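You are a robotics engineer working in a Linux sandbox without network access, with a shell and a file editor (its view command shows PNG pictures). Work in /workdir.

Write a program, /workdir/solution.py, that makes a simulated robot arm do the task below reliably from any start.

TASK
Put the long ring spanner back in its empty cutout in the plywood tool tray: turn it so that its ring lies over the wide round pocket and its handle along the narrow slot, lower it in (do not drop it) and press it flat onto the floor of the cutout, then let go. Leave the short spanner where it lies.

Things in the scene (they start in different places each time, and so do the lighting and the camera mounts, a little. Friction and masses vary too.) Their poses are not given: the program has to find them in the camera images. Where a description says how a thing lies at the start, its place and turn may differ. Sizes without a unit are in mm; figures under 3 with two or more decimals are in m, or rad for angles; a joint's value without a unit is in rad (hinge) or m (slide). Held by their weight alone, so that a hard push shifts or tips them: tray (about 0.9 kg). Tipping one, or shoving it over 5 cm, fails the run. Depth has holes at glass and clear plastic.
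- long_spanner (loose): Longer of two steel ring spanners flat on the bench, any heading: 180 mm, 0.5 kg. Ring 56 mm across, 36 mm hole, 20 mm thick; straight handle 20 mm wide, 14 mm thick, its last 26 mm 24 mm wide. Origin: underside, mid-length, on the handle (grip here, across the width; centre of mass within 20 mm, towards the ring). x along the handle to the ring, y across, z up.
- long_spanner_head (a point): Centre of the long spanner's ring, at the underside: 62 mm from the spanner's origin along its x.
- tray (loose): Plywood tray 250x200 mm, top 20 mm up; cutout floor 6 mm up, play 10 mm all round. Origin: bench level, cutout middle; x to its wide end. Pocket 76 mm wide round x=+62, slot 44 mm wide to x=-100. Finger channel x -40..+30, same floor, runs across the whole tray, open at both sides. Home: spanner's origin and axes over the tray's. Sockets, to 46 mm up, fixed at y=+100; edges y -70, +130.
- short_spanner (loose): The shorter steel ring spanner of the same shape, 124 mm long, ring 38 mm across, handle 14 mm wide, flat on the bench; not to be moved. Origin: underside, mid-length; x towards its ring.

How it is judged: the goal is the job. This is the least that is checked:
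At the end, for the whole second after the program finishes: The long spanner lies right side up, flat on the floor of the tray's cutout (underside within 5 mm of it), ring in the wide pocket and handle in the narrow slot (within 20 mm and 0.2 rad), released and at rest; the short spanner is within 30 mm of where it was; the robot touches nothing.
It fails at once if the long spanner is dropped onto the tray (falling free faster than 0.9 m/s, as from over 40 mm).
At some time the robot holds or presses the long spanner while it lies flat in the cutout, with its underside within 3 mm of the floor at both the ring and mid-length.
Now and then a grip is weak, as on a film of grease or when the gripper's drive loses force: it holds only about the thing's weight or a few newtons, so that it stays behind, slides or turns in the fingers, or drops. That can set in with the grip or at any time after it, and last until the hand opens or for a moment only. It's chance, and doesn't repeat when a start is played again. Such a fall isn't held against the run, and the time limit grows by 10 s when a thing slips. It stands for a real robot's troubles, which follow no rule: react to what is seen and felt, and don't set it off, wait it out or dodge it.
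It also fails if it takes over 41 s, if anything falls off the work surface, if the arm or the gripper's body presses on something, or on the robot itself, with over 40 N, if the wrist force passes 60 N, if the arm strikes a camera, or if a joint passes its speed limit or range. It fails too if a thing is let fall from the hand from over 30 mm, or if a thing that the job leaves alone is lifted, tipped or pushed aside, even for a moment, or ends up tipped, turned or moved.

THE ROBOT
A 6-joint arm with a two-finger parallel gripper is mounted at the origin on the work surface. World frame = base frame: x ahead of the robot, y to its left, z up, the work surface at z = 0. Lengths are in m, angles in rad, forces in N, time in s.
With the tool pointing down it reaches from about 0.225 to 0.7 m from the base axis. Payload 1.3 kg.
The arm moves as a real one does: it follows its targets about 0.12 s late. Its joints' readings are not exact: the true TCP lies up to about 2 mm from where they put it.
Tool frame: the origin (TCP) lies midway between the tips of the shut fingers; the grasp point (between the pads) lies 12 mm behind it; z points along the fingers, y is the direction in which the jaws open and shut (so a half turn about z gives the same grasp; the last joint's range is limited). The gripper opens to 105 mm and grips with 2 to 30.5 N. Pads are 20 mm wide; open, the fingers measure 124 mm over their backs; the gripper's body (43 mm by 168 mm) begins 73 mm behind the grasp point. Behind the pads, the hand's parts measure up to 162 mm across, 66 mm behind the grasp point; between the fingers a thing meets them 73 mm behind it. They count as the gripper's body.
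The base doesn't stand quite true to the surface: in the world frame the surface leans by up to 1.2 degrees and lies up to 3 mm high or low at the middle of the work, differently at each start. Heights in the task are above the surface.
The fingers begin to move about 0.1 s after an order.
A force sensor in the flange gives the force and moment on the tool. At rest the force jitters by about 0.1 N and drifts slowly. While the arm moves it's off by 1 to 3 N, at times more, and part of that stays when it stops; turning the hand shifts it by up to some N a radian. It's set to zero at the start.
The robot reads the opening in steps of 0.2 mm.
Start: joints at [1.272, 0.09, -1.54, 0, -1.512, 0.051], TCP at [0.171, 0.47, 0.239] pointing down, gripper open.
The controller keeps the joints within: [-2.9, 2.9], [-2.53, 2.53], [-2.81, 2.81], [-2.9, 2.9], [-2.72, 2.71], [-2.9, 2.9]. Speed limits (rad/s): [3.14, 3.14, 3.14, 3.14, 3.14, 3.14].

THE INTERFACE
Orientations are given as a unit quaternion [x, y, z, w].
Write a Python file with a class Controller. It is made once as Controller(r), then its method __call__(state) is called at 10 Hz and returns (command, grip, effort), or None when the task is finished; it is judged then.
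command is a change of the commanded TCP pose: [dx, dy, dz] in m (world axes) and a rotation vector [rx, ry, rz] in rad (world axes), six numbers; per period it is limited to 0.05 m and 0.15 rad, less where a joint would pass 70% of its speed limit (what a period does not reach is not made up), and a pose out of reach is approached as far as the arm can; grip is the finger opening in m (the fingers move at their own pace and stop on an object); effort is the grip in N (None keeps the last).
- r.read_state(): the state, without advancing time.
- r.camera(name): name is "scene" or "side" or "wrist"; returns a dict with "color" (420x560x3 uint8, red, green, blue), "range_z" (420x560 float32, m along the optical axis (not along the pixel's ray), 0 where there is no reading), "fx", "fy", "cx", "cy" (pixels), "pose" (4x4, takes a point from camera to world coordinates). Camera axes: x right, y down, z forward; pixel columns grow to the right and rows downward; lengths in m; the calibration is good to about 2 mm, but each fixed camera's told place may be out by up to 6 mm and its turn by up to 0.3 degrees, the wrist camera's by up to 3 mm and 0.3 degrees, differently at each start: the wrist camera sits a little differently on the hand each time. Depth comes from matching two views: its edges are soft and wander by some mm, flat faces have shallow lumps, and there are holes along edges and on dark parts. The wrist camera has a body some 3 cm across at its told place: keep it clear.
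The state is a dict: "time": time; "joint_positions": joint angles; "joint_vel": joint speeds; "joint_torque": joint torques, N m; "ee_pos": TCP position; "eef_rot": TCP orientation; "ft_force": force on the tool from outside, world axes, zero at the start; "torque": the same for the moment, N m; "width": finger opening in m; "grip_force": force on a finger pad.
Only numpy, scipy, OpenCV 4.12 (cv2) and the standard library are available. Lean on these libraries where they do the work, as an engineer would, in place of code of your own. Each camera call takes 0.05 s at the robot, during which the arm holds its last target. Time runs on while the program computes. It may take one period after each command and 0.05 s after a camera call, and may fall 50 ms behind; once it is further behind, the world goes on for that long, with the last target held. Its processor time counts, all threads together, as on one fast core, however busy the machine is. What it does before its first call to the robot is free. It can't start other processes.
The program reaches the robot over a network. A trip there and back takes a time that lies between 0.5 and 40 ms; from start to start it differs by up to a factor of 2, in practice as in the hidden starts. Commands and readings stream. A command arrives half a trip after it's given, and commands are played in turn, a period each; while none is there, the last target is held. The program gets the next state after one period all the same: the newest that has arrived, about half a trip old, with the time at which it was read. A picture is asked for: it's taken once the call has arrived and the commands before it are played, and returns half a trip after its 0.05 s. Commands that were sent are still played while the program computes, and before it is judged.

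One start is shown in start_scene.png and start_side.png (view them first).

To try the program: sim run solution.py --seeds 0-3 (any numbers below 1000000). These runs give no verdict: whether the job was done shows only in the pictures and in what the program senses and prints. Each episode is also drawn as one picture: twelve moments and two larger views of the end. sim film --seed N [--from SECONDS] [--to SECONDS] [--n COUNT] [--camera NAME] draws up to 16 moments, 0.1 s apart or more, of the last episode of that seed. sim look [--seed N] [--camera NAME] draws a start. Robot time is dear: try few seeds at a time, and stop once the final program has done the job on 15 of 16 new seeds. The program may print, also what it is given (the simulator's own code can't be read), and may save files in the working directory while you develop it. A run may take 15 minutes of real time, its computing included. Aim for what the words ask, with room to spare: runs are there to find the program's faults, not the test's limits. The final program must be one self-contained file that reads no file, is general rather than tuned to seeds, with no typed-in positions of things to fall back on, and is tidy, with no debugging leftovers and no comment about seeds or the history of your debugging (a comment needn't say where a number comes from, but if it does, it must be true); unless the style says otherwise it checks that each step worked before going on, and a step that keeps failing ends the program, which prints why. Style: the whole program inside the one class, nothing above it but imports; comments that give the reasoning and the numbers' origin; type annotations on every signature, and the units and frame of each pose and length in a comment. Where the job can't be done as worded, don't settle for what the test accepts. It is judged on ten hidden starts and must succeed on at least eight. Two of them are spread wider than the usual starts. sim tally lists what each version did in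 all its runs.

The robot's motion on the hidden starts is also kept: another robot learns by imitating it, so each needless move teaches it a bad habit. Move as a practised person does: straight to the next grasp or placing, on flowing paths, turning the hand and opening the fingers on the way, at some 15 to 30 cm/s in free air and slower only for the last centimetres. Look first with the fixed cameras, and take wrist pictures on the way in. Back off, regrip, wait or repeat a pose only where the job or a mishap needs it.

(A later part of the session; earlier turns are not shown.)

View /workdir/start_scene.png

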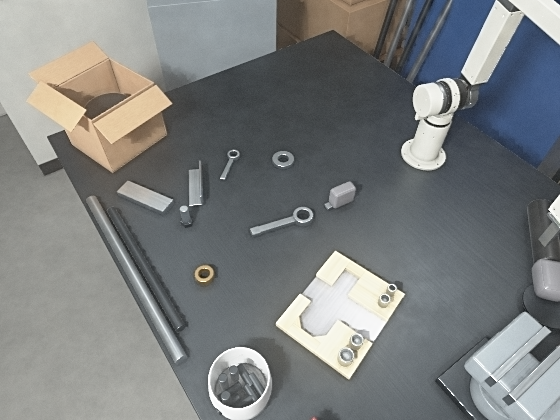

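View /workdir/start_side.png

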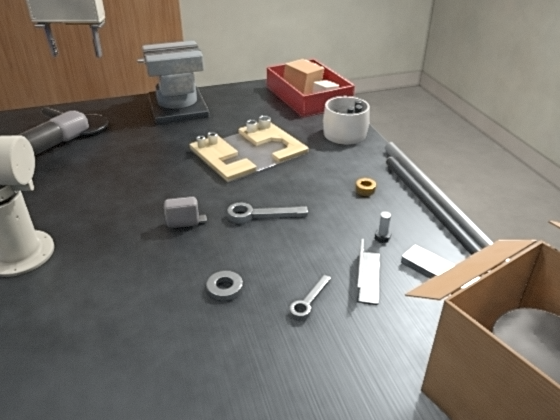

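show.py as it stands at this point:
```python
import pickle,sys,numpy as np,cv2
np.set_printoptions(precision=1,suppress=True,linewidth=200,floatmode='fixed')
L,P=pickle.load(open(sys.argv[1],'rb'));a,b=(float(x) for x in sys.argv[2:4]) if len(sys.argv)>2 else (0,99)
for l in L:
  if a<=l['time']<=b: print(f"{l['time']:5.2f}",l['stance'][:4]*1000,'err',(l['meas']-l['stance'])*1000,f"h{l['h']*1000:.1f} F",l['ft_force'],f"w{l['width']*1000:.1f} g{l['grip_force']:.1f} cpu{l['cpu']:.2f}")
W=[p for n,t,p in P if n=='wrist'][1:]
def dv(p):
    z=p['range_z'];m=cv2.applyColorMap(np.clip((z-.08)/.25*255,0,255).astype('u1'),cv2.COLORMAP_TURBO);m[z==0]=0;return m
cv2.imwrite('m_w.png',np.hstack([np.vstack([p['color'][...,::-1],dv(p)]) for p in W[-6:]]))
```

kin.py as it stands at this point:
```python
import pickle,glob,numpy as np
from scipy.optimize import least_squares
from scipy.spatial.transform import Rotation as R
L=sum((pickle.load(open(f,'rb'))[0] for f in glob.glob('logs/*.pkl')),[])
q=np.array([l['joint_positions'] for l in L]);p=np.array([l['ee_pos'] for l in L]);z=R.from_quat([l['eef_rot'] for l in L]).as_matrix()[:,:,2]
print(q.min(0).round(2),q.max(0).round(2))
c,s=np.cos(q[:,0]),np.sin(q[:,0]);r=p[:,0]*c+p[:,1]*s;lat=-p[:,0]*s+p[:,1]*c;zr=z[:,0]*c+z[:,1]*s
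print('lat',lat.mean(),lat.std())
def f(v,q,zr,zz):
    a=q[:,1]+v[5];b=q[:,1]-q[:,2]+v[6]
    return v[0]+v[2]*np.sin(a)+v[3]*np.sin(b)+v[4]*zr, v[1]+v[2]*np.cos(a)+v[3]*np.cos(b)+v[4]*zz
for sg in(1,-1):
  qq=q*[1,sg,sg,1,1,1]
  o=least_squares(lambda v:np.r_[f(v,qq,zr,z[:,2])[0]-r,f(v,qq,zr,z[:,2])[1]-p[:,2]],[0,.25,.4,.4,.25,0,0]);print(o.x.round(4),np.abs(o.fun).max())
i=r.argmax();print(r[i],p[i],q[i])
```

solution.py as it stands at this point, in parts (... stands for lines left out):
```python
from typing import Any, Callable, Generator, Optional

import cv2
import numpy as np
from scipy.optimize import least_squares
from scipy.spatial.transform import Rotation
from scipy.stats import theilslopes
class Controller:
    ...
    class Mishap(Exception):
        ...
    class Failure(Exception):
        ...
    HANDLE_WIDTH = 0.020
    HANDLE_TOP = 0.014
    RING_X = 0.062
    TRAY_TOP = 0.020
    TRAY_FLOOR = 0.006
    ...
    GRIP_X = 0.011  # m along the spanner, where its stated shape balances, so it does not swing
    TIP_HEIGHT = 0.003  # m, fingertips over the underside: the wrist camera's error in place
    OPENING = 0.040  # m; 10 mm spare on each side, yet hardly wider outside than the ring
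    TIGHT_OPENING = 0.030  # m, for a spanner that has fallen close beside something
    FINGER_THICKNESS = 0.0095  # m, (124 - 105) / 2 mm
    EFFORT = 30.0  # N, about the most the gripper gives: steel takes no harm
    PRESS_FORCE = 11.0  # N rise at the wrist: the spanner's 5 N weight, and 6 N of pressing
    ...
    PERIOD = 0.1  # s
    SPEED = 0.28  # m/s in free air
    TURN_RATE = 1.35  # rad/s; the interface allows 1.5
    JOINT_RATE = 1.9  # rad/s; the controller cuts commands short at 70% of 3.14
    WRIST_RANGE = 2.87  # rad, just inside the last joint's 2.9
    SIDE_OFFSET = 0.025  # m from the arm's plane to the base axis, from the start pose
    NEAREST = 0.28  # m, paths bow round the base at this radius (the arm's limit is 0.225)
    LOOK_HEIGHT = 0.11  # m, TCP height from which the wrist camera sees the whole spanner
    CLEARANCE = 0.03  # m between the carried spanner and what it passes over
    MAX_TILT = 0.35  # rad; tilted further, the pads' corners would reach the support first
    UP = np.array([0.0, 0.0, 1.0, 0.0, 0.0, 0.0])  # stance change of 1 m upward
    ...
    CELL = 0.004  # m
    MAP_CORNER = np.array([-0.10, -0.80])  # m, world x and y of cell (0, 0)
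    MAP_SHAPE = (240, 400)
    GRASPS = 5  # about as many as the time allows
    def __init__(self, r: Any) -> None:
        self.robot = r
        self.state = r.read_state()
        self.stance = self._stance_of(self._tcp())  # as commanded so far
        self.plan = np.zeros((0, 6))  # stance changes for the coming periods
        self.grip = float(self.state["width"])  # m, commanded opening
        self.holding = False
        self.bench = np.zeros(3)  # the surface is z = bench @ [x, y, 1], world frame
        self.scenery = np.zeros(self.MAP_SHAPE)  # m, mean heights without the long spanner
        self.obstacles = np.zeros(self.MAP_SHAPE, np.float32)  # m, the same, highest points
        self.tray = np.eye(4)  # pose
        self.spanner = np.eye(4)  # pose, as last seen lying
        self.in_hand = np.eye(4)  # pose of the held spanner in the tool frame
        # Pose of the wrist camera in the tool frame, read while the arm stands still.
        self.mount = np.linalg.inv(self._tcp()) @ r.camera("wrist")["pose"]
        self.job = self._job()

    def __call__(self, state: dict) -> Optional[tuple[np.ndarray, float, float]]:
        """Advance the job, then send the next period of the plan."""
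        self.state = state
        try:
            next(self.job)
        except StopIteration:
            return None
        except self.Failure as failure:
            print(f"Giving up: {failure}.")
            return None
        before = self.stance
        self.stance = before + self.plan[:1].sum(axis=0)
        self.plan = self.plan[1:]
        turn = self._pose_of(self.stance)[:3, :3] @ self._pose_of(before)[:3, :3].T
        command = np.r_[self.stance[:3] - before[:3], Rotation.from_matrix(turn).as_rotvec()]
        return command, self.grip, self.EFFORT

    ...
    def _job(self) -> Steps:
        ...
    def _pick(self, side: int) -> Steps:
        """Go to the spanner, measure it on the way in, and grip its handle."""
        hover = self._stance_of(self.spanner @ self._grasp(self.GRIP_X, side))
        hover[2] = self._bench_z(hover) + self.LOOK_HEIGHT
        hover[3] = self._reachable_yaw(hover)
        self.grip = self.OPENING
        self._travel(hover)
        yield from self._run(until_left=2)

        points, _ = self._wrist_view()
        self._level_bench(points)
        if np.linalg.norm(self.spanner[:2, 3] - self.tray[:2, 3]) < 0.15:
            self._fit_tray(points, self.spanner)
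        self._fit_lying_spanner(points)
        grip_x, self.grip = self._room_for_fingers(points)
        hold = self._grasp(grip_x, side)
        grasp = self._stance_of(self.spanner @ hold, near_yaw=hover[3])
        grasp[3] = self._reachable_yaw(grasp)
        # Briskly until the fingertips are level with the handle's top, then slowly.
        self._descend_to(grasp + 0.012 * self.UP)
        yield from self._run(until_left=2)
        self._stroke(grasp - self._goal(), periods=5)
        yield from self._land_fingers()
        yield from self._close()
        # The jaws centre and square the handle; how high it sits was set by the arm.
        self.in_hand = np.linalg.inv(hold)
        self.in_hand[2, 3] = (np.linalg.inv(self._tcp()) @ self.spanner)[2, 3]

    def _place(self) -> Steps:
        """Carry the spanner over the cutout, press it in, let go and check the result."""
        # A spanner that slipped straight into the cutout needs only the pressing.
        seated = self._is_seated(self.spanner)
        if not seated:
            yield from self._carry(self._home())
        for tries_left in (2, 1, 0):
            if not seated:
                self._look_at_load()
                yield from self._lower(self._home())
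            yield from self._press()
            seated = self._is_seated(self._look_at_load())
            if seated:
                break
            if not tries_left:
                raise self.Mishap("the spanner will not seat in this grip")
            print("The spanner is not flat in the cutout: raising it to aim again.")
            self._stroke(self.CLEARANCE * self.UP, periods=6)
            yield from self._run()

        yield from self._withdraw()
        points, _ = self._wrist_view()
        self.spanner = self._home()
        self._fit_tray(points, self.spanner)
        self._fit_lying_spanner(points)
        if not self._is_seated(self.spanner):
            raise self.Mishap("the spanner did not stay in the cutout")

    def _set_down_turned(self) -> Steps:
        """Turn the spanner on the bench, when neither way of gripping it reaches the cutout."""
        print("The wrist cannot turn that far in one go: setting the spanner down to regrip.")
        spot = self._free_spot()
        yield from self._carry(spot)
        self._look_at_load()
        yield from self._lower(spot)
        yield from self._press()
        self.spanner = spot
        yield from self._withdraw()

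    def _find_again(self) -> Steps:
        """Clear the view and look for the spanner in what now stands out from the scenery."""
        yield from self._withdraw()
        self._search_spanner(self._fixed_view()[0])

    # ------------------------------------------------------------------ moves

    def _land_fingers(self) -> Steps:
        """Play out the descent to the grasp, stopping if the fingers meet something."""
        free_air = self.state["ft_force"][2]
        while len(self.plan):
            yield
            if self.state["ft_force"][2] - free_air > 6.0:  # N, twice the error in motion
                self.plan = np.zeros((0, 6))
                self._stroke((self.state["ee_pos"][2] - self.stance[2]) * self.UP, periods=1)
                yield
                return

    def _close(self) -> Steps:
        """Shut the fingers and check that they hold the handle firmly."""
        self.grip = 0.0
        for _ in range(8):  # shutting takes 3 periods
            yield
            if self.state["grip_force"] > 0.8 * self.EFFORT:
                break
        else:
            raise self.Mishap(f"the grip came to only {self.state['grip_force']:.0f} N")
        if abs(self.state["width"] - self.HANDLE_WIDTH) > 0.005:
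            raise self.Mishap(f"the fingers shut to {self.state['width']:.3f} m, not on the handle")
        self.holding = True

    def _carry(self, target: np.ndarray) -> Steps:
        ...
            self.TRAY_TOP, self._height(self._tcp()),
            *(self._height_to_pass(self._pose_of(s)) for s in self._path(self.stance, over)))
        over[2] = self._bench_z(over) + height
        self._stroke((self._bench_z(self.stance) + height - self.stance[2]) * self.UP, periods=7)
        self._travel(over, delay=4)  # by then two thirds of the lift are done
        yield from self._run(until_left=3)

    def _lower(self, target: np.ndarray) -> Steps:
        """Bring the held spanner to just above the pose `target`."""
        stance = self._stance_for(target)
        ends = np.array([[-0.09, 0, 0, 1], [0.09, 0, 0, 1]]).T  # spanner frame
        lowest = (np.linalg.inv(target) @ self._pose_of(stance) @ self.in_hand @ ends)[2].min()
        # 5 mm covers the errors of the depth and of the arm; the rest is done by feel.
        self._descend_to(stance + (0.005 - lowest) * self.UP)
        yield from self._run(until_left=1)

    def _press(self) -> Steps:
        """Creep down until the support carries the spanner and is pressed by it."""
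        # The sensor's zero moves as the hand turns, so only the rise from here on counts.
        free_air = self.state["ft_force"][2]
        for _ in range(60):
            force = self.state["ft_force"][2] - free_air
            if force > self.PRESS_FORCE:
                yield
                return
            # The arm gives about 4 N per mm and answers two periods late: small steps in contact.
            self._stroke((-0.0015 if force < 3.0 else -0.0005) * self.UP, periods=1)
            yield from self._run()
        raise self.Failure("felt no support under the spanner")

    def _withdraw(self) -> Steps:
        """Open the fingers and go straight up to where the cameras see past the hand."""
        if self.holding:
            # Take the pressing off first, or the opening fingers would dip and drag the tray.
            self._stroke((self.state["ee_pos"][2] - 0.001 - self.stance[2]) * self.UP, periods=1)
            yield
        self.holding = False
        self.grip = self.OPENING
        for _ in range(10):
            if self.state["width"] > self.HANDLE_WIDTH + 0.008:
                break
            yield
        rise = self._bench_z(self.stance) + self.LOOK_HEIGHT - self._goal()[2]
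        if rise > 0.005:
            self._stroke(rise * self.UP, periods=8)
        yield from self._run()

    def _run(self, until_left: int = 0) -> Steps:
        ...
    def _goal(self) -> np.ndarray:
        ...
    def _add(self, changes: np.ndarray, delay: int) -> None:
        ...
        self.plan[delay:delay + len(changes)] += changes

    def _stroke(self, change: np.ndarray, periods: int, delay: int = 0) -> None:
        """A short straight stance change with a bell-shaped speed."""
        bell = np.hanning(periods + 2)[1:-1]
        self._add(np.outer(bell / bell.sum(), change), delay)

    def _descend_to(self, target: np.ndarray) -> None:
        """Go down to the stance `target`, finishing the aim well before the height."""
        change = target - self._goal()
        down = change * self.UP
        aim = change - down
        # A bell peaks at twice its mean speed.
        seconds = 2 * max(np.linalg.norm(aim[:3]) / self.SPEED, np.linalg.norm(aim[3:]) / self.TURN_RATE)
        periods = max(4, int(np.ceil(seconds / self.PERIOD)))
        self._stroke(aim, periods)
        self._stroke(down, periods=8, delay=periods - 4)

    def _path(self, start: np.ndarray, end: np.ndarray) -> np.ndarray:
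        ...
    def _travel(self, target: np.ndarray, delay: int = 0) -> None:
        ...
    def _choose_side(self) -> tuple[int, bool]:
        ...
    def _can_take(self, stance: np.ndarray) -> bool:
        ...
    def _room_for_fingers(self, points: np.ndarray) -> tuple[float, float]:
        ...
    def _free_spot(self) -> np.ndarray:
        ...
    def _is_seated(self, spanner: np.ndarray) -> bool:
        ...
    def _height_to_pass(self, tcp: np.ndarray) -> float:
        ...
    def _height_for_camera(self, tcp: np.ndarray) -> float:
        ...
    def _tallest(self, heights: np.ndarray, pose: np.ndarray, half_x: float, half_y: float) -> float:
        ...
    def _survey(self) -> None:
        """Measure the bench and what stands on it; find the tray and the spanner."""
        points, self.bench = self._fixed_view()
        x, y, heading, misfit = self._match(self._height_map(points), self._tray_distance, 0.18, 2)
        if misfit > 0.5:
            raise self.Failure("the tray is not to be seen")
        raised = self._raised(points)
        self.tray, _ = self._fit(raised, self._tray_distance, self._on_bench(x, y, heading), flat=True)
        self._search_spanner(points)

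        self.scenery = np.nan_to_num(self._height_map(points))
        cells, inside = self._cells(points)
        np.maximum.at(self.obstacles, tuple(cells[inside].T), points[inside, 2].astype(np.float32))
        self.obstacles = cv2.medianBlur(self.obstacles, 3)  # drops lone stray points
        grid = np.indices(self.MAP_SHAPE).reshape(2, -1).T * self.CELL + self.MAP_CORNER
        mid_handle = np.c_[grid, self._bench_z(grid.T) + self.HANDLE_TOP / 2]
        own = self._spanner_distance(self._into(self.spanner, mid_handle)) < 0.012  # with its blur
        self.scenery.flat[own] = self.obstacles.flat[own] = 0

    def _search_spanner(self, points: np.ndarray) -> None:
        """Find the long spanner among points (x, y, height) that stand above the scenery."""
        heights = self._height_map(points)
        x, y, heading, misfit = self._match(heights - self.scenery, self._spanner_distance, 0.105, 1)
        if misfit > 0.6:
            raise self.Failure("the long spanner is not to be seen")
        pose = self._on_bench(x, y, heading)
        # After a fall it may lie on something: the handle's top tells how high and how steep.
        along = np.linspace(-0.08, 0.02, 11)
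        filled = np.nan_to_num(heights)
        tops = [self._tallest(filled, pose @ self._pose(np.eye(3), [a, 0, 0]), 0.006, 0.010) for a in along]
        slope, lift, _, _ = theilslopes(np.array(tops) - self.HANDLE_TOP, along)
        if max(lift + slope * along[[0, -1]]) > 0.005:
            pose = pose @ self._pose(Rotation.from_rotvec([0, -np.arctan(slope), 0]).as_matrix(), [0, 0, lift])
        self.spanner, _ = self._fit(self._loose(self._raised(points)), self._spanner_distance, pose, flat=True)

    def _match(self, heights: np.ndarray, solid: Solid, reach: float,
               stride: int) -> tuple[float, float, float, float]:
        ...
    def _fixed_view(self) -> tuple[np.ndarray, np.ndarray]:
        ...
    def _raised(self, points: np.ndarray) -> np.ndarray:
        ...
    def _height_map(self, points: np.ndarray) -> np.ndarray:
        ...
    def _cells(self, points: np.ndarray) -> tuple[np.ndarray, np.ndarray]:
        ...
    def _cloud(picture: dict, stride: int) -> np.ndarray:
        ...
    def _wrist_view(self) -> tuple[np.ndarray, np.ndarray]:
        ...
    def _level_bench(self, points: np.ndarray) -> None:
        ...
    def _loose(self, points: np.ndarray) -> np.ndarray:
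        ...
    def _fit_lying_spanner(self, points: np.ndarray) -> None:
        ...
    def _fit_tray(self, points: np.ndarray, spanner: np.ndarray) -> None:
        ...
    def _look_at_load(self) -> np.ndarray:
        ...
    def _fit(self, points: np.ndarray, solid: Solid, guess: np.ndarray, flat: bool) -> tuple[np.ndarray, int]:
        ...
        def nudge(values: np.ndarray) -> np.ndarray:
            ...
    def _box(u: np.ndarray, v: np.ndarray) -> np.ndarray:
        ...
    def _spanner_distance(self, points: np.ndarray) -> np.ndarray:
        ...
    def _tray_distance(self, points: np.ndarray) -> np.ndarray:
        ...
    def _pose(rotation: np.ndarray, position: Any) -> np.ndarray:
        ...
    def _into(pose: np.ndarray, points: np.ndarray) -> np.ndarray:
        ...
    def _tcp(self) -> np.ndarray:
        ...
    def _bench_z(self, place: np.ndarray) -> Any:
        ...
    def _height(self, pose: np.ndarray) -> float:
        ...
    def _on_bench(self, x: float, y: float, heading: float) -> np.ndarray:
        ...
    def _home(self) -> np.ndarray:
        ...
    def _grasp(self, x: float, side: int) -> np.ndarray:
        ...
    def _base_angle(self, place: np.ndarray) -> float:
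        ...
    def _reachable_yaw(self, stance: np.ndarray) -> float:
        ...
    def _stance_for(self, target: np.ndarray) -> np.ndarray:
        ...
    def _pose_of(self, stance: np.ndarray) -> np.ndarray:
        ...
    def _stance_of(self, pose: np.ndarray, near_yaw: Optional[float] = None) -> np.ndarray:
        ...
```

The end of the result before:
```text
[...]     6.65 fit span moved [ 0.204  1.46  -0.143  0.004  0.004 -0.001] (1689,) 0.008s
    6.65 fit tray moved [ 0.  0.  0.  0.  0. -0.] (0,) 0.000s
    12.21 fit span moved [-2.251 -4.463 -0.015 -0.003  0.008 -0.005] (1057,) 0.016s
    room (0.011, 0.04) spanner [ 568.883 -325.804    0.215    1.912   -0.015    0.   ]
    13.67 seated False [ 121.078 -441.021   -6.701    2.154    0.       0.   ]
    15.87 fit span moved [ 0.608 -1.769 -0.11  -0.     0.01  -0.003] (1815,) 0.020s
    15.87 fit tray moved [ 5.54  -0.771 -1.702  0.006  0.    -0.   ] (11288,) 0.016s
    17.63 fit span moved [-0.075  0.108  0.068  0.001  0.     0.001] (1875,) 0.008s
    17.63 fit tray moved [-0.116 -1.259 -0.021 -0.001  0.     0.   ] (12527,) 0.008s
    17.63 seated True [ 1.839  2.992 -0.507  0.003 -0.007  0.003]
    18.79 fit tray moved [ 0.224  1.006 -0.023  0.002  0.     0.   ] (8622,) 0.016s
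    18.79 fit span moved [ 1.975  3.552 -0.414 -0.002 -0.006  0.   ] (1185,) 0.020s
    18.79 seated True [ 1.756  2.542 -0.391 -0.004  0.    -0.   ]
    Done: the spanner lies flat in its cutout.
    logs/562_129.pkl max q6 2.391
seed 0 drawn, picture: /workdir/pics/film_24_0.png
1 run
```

```bash
cd /workdir; python3 show.py logs/571_157.pkl 5.2 6.3 | cut -c1-150; python3 show.py logs/571_157.pkl 10.3 12 | cut -c1-150;  python3 show.py logs/571_157.pkl 14.5 16.3 | cut -c1-150; python3 show.py logs/437_185.pkl 9.8 11 | cut -c1-150
```

View /workdir/m_w.png

View /workdir/pics/film_24_0.png

```text
 5.24 [ 574.1 -222.7    9.0  234.9] err [ 0.6  0.6  6.6  0.1  0.4 -3.5] h9.6 F [-3.6  1.5  0.6] w40.0 g0.0 cpu0.00
 5.34 [ 574.1 -222.7    9.0  234.9] err [ 0.5  0.6  3.4 -0.0  0.5 -3.3] h6.4 F [-3.3  1.8  0.3] w40.0 g0.0 cpu0.00
 5.44 [ 574.1 -222.7    9.0  234.9] err [ 0.3  0.6  1.8 -0.1  0.7 -2.9] h4.8 F [-3.3  1.6  0.2] w40.0 g0.0 cpu0.00
 5.54 [ 574.1 -222.7    9.0  234.9] err [ 0.4  0.5  1.5  0.0  0.5 -3.0] h4.5 F [-3.0  1.3  0.5] w27.5 g0.0 cpu0.00
 5.64 [ 574.1 -222.7   11.1  234.9] err [ 0.4  0.3 -0.6 -0.2 -0.0 -3.2] h4.5 F [-3.3  1.4  0.7] w19.6 g30.0 cpu0.02
 5.74 [ 574.1 -222.7   18.4  234.9] err [ 0.4  0.3 -7.8 -0.2 -0.0 -3.2] h4.5 F [-3.3  1.4  0.8] w19.6 g30.0 cpu0.00
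 5.84 [ 574.1 -222.7   30.7  234.9] err [ -0.3   0.5 -20.2  -0.3   0.8  -0.7] h4.5 F [-1.9  1.2 -0.8] w19.6 g30.0 cpu0.00
 5.94 [ 574.1 -222.7   45.2  234.9] err [ -3.5   1.6 -32.8  -0.3   4.2   9.3] h6.4 F [-3.4  1.4 -4.1] w19.4 g30.0 cpu0.00
 6.04 [ 574.1 -221.8   52.6  234.4] err [ -3.6   0.7 -28.5   0.1   4.0   9.1] h18.1 F [-3.8  1.9 -0.9] w6.0 g0.0 cpu0.00
 6.14 [ 574.1 -221.4   56.3  234.1] err [ -0.9  -0.7 -15.1   0.2   1.1   0.9] h35.2 F [-4.5  1.2  0.2] w0.7 g0.0 cpu0.00
 6.24 [ 574.1 -221.4   56.3  234.1] err [ 0.2 -1.1 -3.9 -0.1 -0.4 -3.5] h46.4 F [-2.8  1.5  0.2] w13.1 g0.0 cpu0.00
10.33 [ 569.7 -152.7   66.5  189.7] err [  2.4 -50.3   3.7  26.4  -1.7  -9.1] h64.3 F [-2.5  0.6 -3.3] w19.6 g30.0 cpu0.00
10.43 [ 569.7 -125.3   66.3  172.5] err [  1.5 -57.3   3.9  32.0  -0.3  -5.3] h64.4 F [-4.5  2.6 -5.4] w19.6 g30.0 cpu0.00
10.53 [569.6 -98.0  66.1 155.2] err [  1.5 -59.6   3.6  34.6   0.2  -4.3] h64.0 F [-2.8  0.1 -4.6] w20.0 g4.0 cpu0.00
10.63 [569.6 -70.6  65.9 138.0] err [  1.7 -59.8   3.7  35.7   0.2  -4.6] h64.2 F [-4.0 -0.1 -2.0] w20.0 g4.1 cpu0.00
10.73 [569.6 -43.3  65.8 120.8] err [  2.3 -59.8   4.5  36.2   0.1  -6.5] h65.0 F [-3.1  1.7 -4.3] w20.0 g3.9 cpu0.00
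10.83 [569.5 -15.9  65.6 103.6] err [  2.4 -59.6   4.6  36.2   0.4  -6.6] h65.1 F [-3.7  1.0 -2.7] w20.0 g3.9 cpu0.00
10.93 [569.5  11.5  65.4  86.4] err [  2.4 -59.5   4.6  36.3   0.4  -6.8] h65.1 F [-3.9  2.6 -2.4] w20.0 g3.9 cpu0.00
11.03 [569.4  38.8  65.2  69.2] err [  2.5 -59.5   4.8  36.3   0.5  -7.1] h65.3 F [-3.7  0.9 -5.0] w20.0 g3.9 cpu0.00
11.13 [569.4  66.2  65.0  52.0] err [  2.5 -59.4   4.8  36.3   0.7  -7.0] h65.3 F [-4.7  1.7 -3.8] w20.0 g3.9 cpu0.00
11.23 [569.3  93.5  64.8  34.8] err [  1.5 -59.4   5.0  36.4   1.0  -7.3] h65.5 F [-4.2  3.4 -3.4] w20.0 g3.9 cpu0.00
11.33 [569.3 119.4  64.7  18.5] err [  0.8 -57.9   5.6  35.7   1.4  -8.6] h66.1 F [-2.1  3.4 -7.5] w19.8 g4.0 cpu0.00
11.43 [569.3 140.5  64.5   5.2] err [  1.1 -52.2   6.4  31.6   1.1 -10.0] h66.9 F [-2.5  1.9 -5.0] w20.2 g4.0 cpu0.00
11.53 [569.3 154.2  64.4   4.7] err [  1.1 -39.9   6.5  16.9   3.1   2.6] h67.1 F [-2.2  2.5 -5.4] w19.4 g3.6 cpu0.07
11.75 [569.5 157.9  64.4  18.8] err [  1.8 -15.2   7.4 -12.7   6.8  25.4] h68.2 F [-3.1  1.0  0.3] w0.6 g0.0 cpu0.00
11.85 [569.5 159.7  64.4  25.8] err [  2.3  -8.2   5.8 -20.2   6.7  29.2] h66.7 F [-3.2  2.2  0.5] w0.4 g0.0 cpu0.00
11.95 [569.5 159.7  64.4  25.8] err [ 1.9 -2.0  2.0 -9.7  2.8 14.0] h62.9 F [-3.7  3.2 -0.6] w12.9 g0.0 cpu0.00
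14.59 [562.7 157.2  15.7 -37.1] err [ 0.3  0.7 12.8 -0.2 -0.1 -1.9] h25.5 F [-4.2  2.2 -1.0] w40.0 g0.0 cpu0.00
14.69 [562.7 157.2  12.7 -37.1] err [ 0.4  0.8  9.6 -0.2  0.2 -2.5] h19.2 F [-4.3  2.3 -0.3] w40.0 g0.0 cpu0.00
14.79 [562.7 157.2  11.7 -37.1] err [ 0.6  0.8  6.5 -0.2  0.4 -3.3] h15.2 F [-3.2  1.9 -0.4] w40.0 g0.0 cpu0.00
14.89 [562.7 157.2  11.7 -37.1] err [ 0.5  0.8  3.4 -0.2  0.4 -3.1] h12.0 F [-3.4  2.2  0.1] w40.0 g0.0 cpu0.00
14.99 [562.7 157.2  11.7 -37.1] err [ 0.3  0.7  1.8 -0.2  0.3 -2.8] h10.4 F [-3.5  2.3  0.2] w40.0 g0.0 cpu0.00
15.09 [562.7 157.2  11.7 -37.1] err [ 0.3  0.7  1.5 -0.2  0.4 -2.9] h10.1 F [-3.6  2.5  0.3] w27.5 g0.0 cpu0.00
15.19 [562.7 157.2  10.2 -37.1] err [ 0.4  0.7  3.0 -0.4  0.4 -3.0] h10.1 F [-3.7  2.3  0.4] w19.6 g30.0 cpu0.00
15.29 [562.7 157.2   8.7 -37.1] err [ 0.4  0.7  4.5 -0.4  0.4 -3.1] h10.2 F [-4.2  2.0  1.1] w19.6 g30.0 cpu0.00
15.39 [562.7 157.2   8.2 -37.1] err [ 0.9  0.9  5.0 -0.3  0.8 -4.5] h10.1 F [-5.8  1.6  6.4] w19.6 g30.0 cpu0.00
15.49 [562.7 157.2   7.7 -37.1] err [ 1.5  1.1  5.5 -0.2  1.3 -6.5] h10.1 F [-5.8  1.4  9.8] w19.6 g30.0 cpu0.00
15.59 [562.7 157.2   7.2 -37.1] err [ 1.9  1.2  5.9 -0.2  1.6 -7.6] h10.1 F [-6.1  1.8 10.6] w19.6 g30.0 cpu0.00
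15.69 [562.7 157.2   7.2 -37.1] err [ 2.1  1.2  5.9 -0.1  1.8 -8.5] h10.1 F [-6.6  1.7 11.9] w19.6 g30.0 cpu0.00
15.79 [562.7 157.2  12.2 -37.1] err [ 2.3  1.3  1.0 -0.1  1.9 -9.1] h10.1 F [-6.6  1.8 12.8] w19.6 g30.0 cpu0.05
15.95 [562.7 157.2  12.2 -37.1] err [ 2.4  1.3  1.0 -0.1  2.0 -9.3] h10.1 F [-6.5  1.9 12.7] w19.6 g30.0 cpu0.00
16.05 [562.7 157.2  12.2 -37.1] err [ 2.3  1.3  1.0 -0.1  1.9 -8.9] h10.1 F [-1.5  3.3  7.2] w19.6 g30.0 cpu0.00
16.15 [562.7 157.2  14.8 -37.1] err [ 0.3  0.6 -2.7 -0.1  0.0 -3.1] h9.0 F [-3.1  2.8  0.6] w32.0 g0.0 cpu0.00
16.25 [562.7 157.2  24.1 -37.1] err [ -0.3   0.4 -12.0  -0.1  -0.7  -1.0] h8.9 F [-3.9  2.3 -0.1] w39.1 g0.0 cpu0.00
 9.82 [ 432.3  109.2   29.7 2567.6] err [ 0.5 -0.2 26.8 -3.5  1.7  0.3] h55.0 F [-1.7 -0.9  0.9] w29.9 g0.0 cpu0.00
 9.93 [ 432.3  109.2   24.6 2567.6] err [ 0.1 -0.5 17.4 -3.0  0.4  1.4] h40.4 F [-2.9  0.2  1.1] w29.9 g0.0 cpu0.00
10.03 [ 432.3  109.2   20.6 2567.6] err [ 0.1 -0.6 11.5 -1.9 -0.4  1.5] h30.6 F [-1.9 -0.2  0.8] w29.9 g0.0 cpu0.00
10.12 [ 432.3  109.2   17.6 2567.6] err [ 0.2 -0.4  8.5 -1.2 -0.0  0.8] h24.6 F [-3.6 -0.9  0.9] w29.9 g0.0 cpu0.00
10.22 [ 432.3  109.2   16.6 2567.6] err [ 0.3 -0.1  5.4 -0.7  0.3  0.1] h20.5 F [-3.0 -0.8  1.3] w29.9 g0.0 cpu0.00
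10.32 [ 432.3  109.2   16.6 2567.6] err [ 0.2 -0.1  2.3 -0.4  0.3  0.3] h17.4 F [-3.3 -0.6  0.7] w29.9 g0.0 cpu0.00
10.43 [ 432.3  109.2   16.6 2567.6] err [ 0.1 -0.0  0.8 -0.2  0.3  0.5] h15.8 F [-2.5 -0.7  0.4] w29.9 g0.0 cpu0.00
10.53 [ 432.3  109.2   18.2 2567.6] err [ 0.5  0.3 -1.0  0.1  1.2 -1.0] h15.7 F [-2.7 -2.7  4.8] w19.6 g30.0 cpu0.01
10.62 [ 432.3  109.2   23.7 2567.6] err [ 0.5  0.3 -6.6  0.3  1.1 -0.9] h15.6 F [-2.6 -2.2  3.1] w19.6 g30.0 cpu0.00
10.72 [ 432.3  109.2   33.2 2567.6] err [ -0.1   0.2 -16.0   0.3   0.7   1.4] h15.7 F [-0.3 -0.2  0.9] w19.6 g30.0 cpu0.00
10.82 [ 432.3  109.2   44.3 2567.6] err [ -3.6  -0.5 -25.4   0.4  -1.4  12.1] h17.4 F [-2.7 -0.5 -5.5] w19.6 g29.9 cpu0.00
10.93 [ 432.3  110.6   53.8 2574.1] err [ -5.8  -2.4 -28.0  -6.8  -1.7  18.7] h24.3 F [-2.6 -1.0 -6.6] w19.6 g29.9 cpu0.00
```

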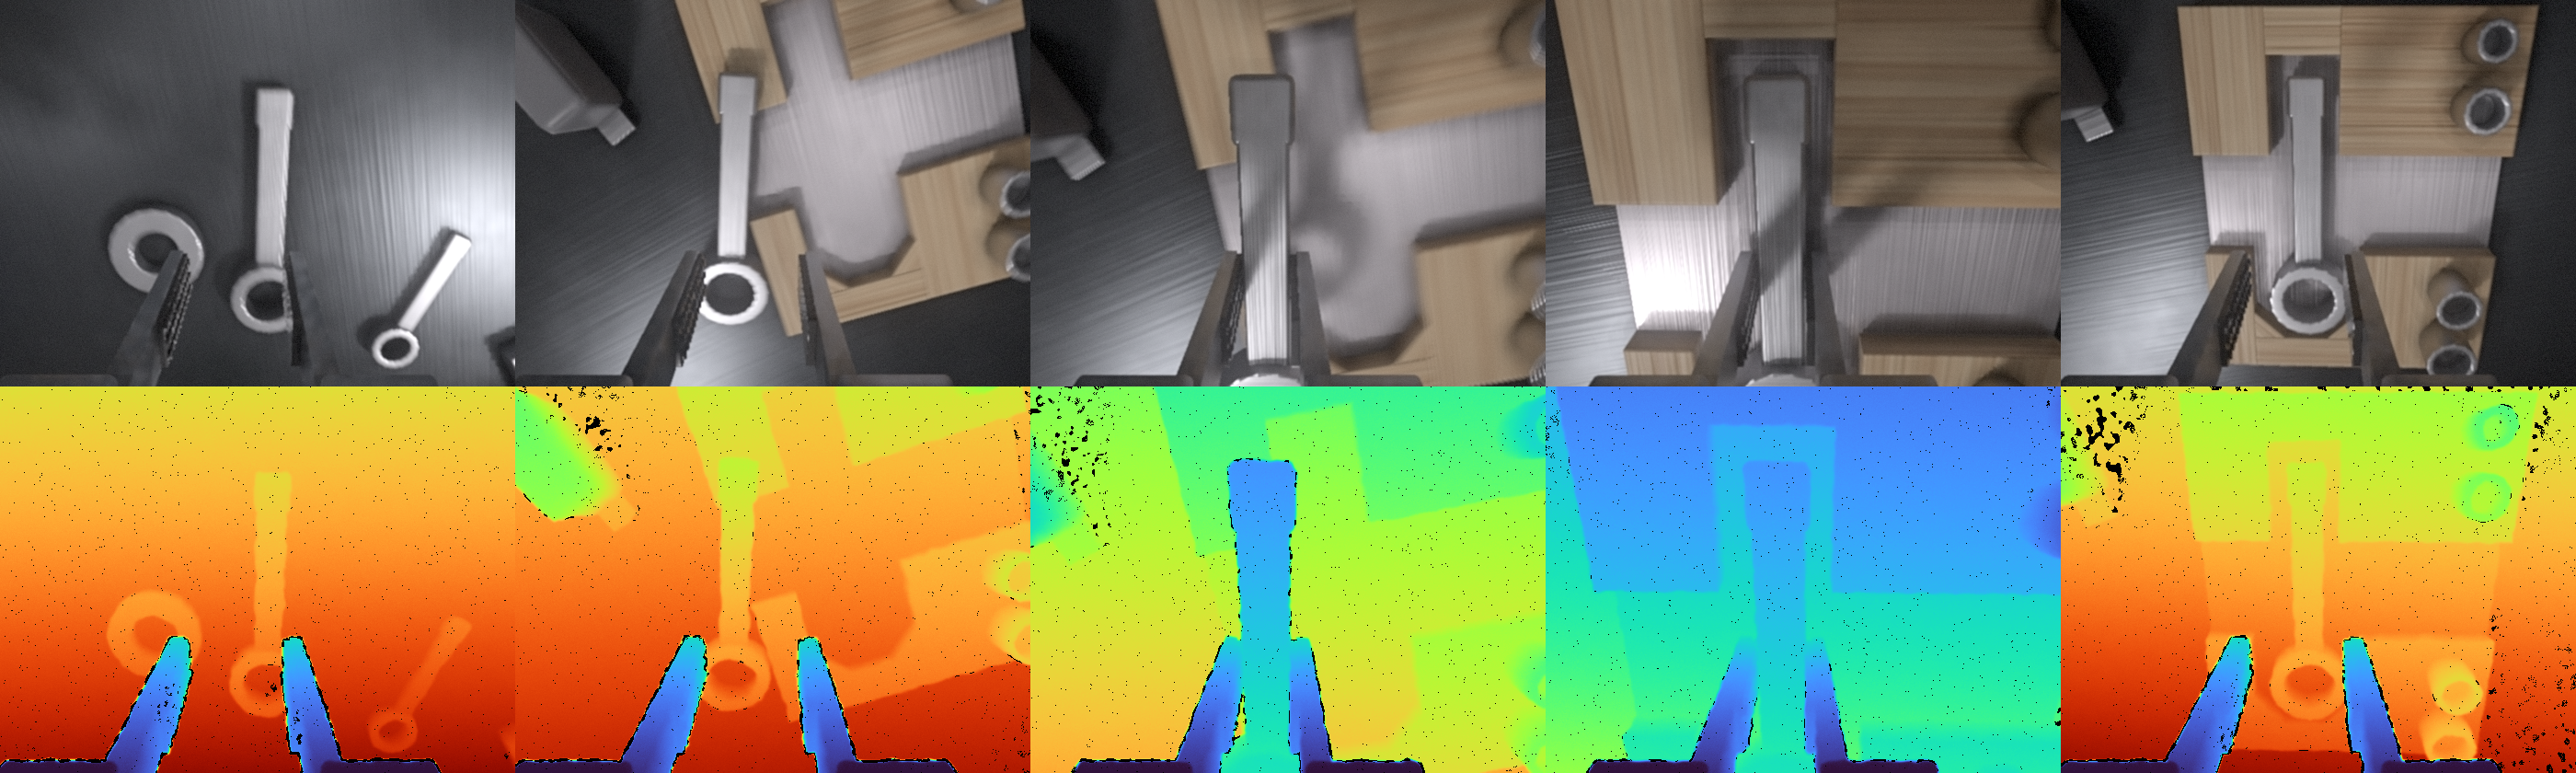

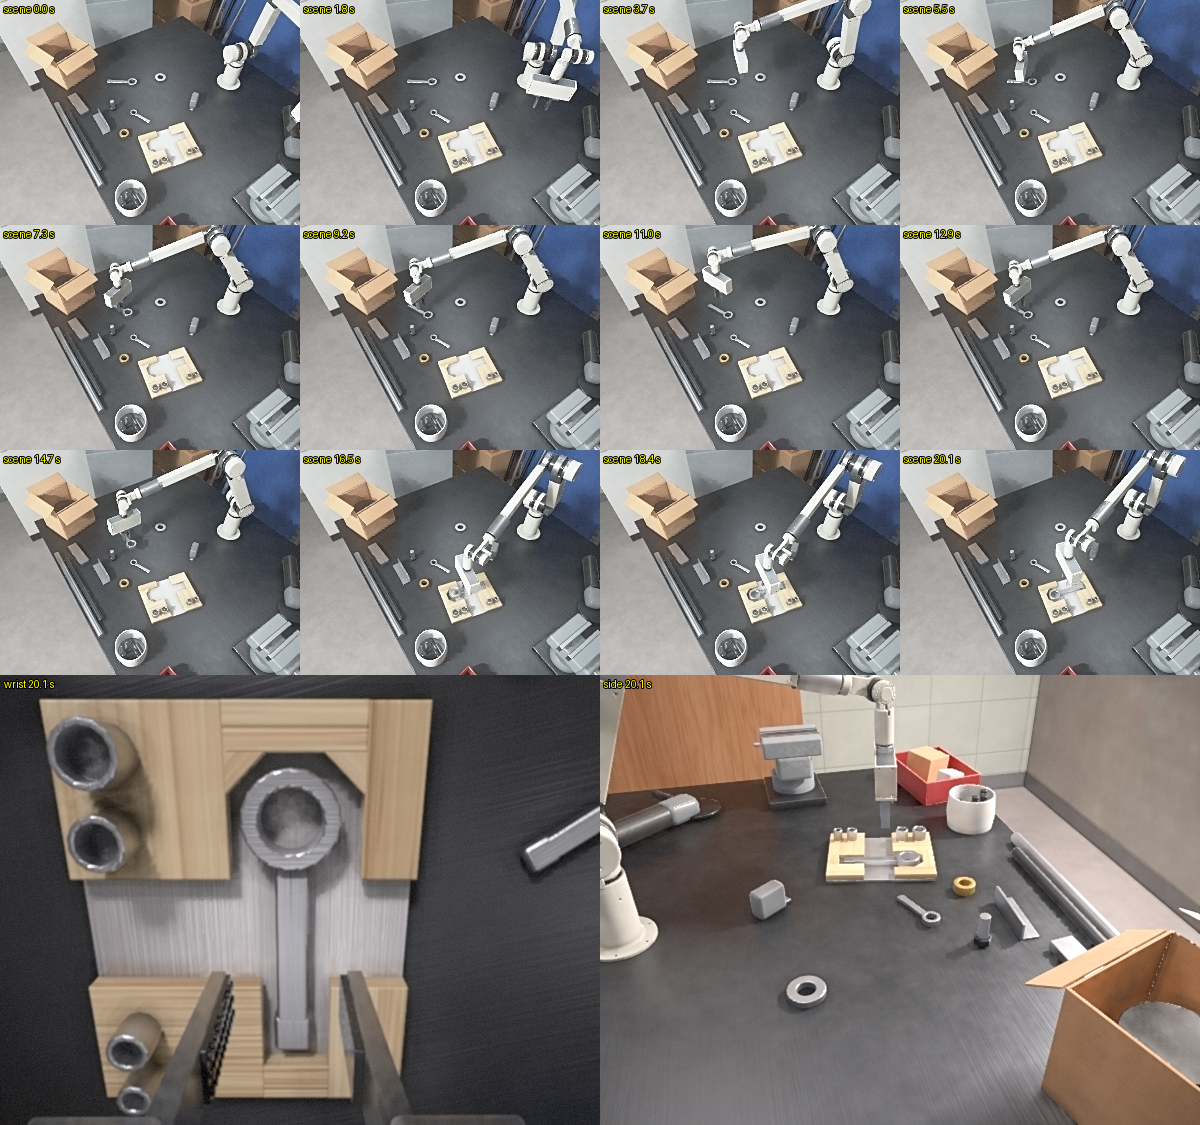

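```bash
cd /workdir; python3 - <<'E'
s=open('solution.py').read()
def rep(a,b):
    global s
    assert s.count(a)==1,a
    s=s.replace(a,b)
rep("from typing","from collections import deque\nfrom typing")
rep("        self.holding = False\n        self.bench","        self.holding = False\n        self.forces: deque[float] = deque(maxlen=5)  # N, the latest upward forces on the tool\n        self.bench")
rep("""        self.state = state
        try:""","""        self.state = state
        self.forces.append(state["ft_force"][2])
        try:""")
rep("""        # Briskly until the fingertips are level with the handle's top, then slowly.
        self._descend_to(grasp + 0.012 * self.UP)
        yield from self._run(until_left=2)
        self._stroke(grasp - self._goal(), periods=5)
        yield from self._land_fingers()
""","""        yield from self._descend_to(grasp)
""")
rep("""            if not seated:
                self._look_at_load()
                yield from self._lower(self._home())
            yield from self._press()
""","""            if seated:
                yield from self._press(self.forces[-1])
            else:
                yield from self._put_down(cutout=True)
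""") if False else None
rep("""            if not seated:
                self._look_at_load()
                yield from self._lower(self._home())
            yield from self._press()
""","""            if seated:
                yield from self._press(self.forces[-1])
            else:
                self._look_at_load()
                yield from self._put_down(self._home())
""")
rep("""        yield from self._lower(spot)
        yield from self._press()
""","""        yield from self._put_down(spot)
""")
i=s.index("    def _land_fingers");j=s.index("    def _close")
s=s[:i]+'''    def _descend_to(self, target: np.ndarray) -> Steps:
        """Go down to the stance `target`, stopping at a touch. Returns the free-air force, N.

        The aim is finished well before the height. The last 14 mm are slow: that is where the
        fingers could meet the handle's top, or the spanner the cutout's rim.
        """
        slow = 0.014 * self.UP
        change = target + slow - self._goal()
        down = change * self.UP
        aim = change - down
        # A bell peaks at twice its mean speed.
        seconds = 2 * max(np.linalg.norm(aim[:3]) / self.SPEED, np.linalg.norm(aim[3:]) / self.TURN_RATE)
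        periods = max(4, int(np.ceil(seconds / self.PERIOD)))
        self._stroke(aim, periods)
        self._stroke(down, periods=8, delay=periods - 4)
        self._stroke(-slow, periods=6, delay=periods + 1)
        yield from self._run(until_left=4)
        # The sensor's zero moves as the hand turns, so it is taken only now.
        free_air = float(np.median(self.forces))
        while len(self.plan):
            yield from self._run(until_left=len(self.plan) - 1)
            if self.forces[-1] - free_air > 6.0:  # N, twice the sensor's error in motion
                self.plan = np.zeros((0, 6))
                yield from self._ease()
        return free_air

    def _ease(self) -> Steps:
        """Take the load off a contact: put the target 1 mm below where the hand has stopped."""
        self._stroke((self.state["ee_pos"][2] - 0.001 - self.stance[2]) * self.UP, periods=1)
        yield

'''+s[j:]
i=s.index("    def _lower");j=s.index("        for _ in range(60)")
s=s[:i]+'''    def _put_down(self, target: np.ndarray) -> Steps:
        """Lower the held spanner to the pose `target` and press it there."""
        stance = self._stance_for(target)
        ends = np.array([[-0.09, 0, 0, 1], [0.09, 0, 0, 1]]).T  # spanner frame
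        lowest = (np.linalg.inv(target) @ self._pose_of(stance) @ self.in_hand @ ends)[2].min()
        # The last 3 mm, more than the depth's error, are done by feel.
        free_air = yield from self._descend_to(stance + (0.003 - lowest) * self.UP)
        yield from self._press(free_air)

    def _press(self, free_air: float) -> Steps:
        """Creep down until the upward force is PRESS_FORCE above `free_air`, N."""
'''+s[j:]
rep("""force = self.state["ft_force"][2] - free_air""","force = self.forces[-1] - free_air")
rep("""            self._stroke((self.state["ee_pos"][2] - 0.001 - self.stance[2]) * self.UP, periods=1)
            yield
        self.holding""","""            yield from self._ease()
        self.holding""")
i=s.index("    def _descend_to(self, target: np.ndarray) -> None");j=s.index("    def _path")
s=s[:i]+s[j:]
rep("""        self._search_spanner(self._fixed_view()[0])""","""        # It may bridge a hollow now, so anything a handle's thickness up counts alike.
        self._search_spanner(self._fixed_view()[0], ceiling=self.HANDLE_TOP)""")
rep("        self._search_spanner(points)\n","        self._search_spanner(points, ceiling=np.inf)\n")
rep('''    def _search_spanner(self, points: np.ndarray) -> None:
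        """Find the long spanner among points (x, y, height) that stand above the scenery."""
        heights = self._height_map(points)
        x, y, heading, misfit = self._match(heights - self.scenery, self._spanner_distance, 0.105, 1)
''','''    def _search_spanner(self, points: np.ndarray, ceiling: float) -> None:
        """Find the long spanner in points (x, y, height) by their rise over the scenery, up to `ceiling`."""
        heights = self._height_map(points)
        rise = np.minimum(heights - self.scenery, ceiling)
        x, y, heading, misfit = self._match(rise, self._spanner_distance, 0.105, 1)
''')
open('solution.py','w').write(s)
E
cat > marg.py <<'E'
import pickle,glob,sys,numpy as np,solution
np.set_printoptions(precision=3,suppress=True,linewidth=170)
class R:
    def __init__(s,L,P): s.L=L;s.P=list(P)
    def read_state(s): return s.L[0]
    def camera(s,n):
        while s.P[0][0]!=n: s.P.pop(0)
        s.t=s.P[0][1];return s.P.pop(0)[2]
for f in sorted(glob.glob('logs/*.pkl')):
    L,P=pickle.load(open(f,'rb'));r=R(L,P);c=solution.Controller(r);m=c._match;o=[]
    c._match=lambda *a:(o.append(m(*a)),o[-1])[1]
    c._survey();print(f,'tray',round(o[0][3],2),'span',round(o[1][3],2),'next',np.array(m(c.scenery,c._spanner_distance,.105,1)),end=' ')
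    while any(p[0]=='scene' for p in r.P):
        t=[p[1] for p in r.P if p[0]=='scene'][0];c.state=[l for l in L if l['time']<=t][-1]
        c._search_spanner(c._fixed_view()[0],.014);print('again',round(o[-1][3],2),round(c._height(c.spanner),3),c.spanner[2,0].round(2),end=' ')
    print()
E
OMP_NUM_THREADS=1 python3 marg.py
```

```text
logs/426_243.pkl tray 0.06 span 0.15 next [ 0.532 -0.112  2.374  0.445] 
logs/437_185.pkl tray 0.08 span 0.11 next [0.44  0.232 4.608 0.461] again 0.3 0.009 -0.13 
logs/484_276.pkl tray 0.07 span 0.15 next [0.484 0.324 4.747 0.429] 
logs/491_321.pkl tray 0.08 span 0.15 next [0.48  0.368 4.747 0.453] 
logs/501_264.pkl tray 0.07 span 0.21 next [0.476 0.32  5.166 0.436] again 0.26 0.017 0.06 
logs/508_141.pkl tray 0.04 span 0.11 next [ 0.44  -0.172  3.491  0.405] again 0.13 -0.001 -0.0 
logs/544_264.pkl tray 0.06 span 0.14 next [ 0.736 -0.132  1.257  0.419] 
logs/545_214.pkl tray 0.06 span 0.11 next [0.544 0.264 4.747 0.466] again 0.17 -0.002 0.02 
logs/553_125.pkl tray 0.06 span 0.1 next [-0.08  -0.712  3.072  0.417] again 0.17 -0.001 -0.01 
logs/562_129.pkl tray 0.05 span 0.17 next [ 0.76  -0.164  1.396  0.41 ] 
logs/563_132.pkl tray 0.05 span 0.17 next [ 0.76  -0.164  1.396  0.41 ] 
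logs/567_223.pkl tray 0.04 span 0.08 next [ 0.356 -0.256  1.117  0.455] 
logs/571_157.pkl tray 0.04 span 0.23 next [0.564 0.212 4.747 0.459] again 0.21 -0.001 -0.0 again 0.23 0.004 -0.01 
logs/602_211.pkl tray 0.07 span 0.16 next [ 0.308 -0.212  1.257  0.407] 
logs/602_212.pkl tray 0.09 span 0.11 next [ 0.412 -0.164  3.63   0.4  ] again 0.22 0.005 0.04 
logs/623_89.pkl tray 0.07 span 0.12 next [0.624 0.128 4.608 0.459]
```

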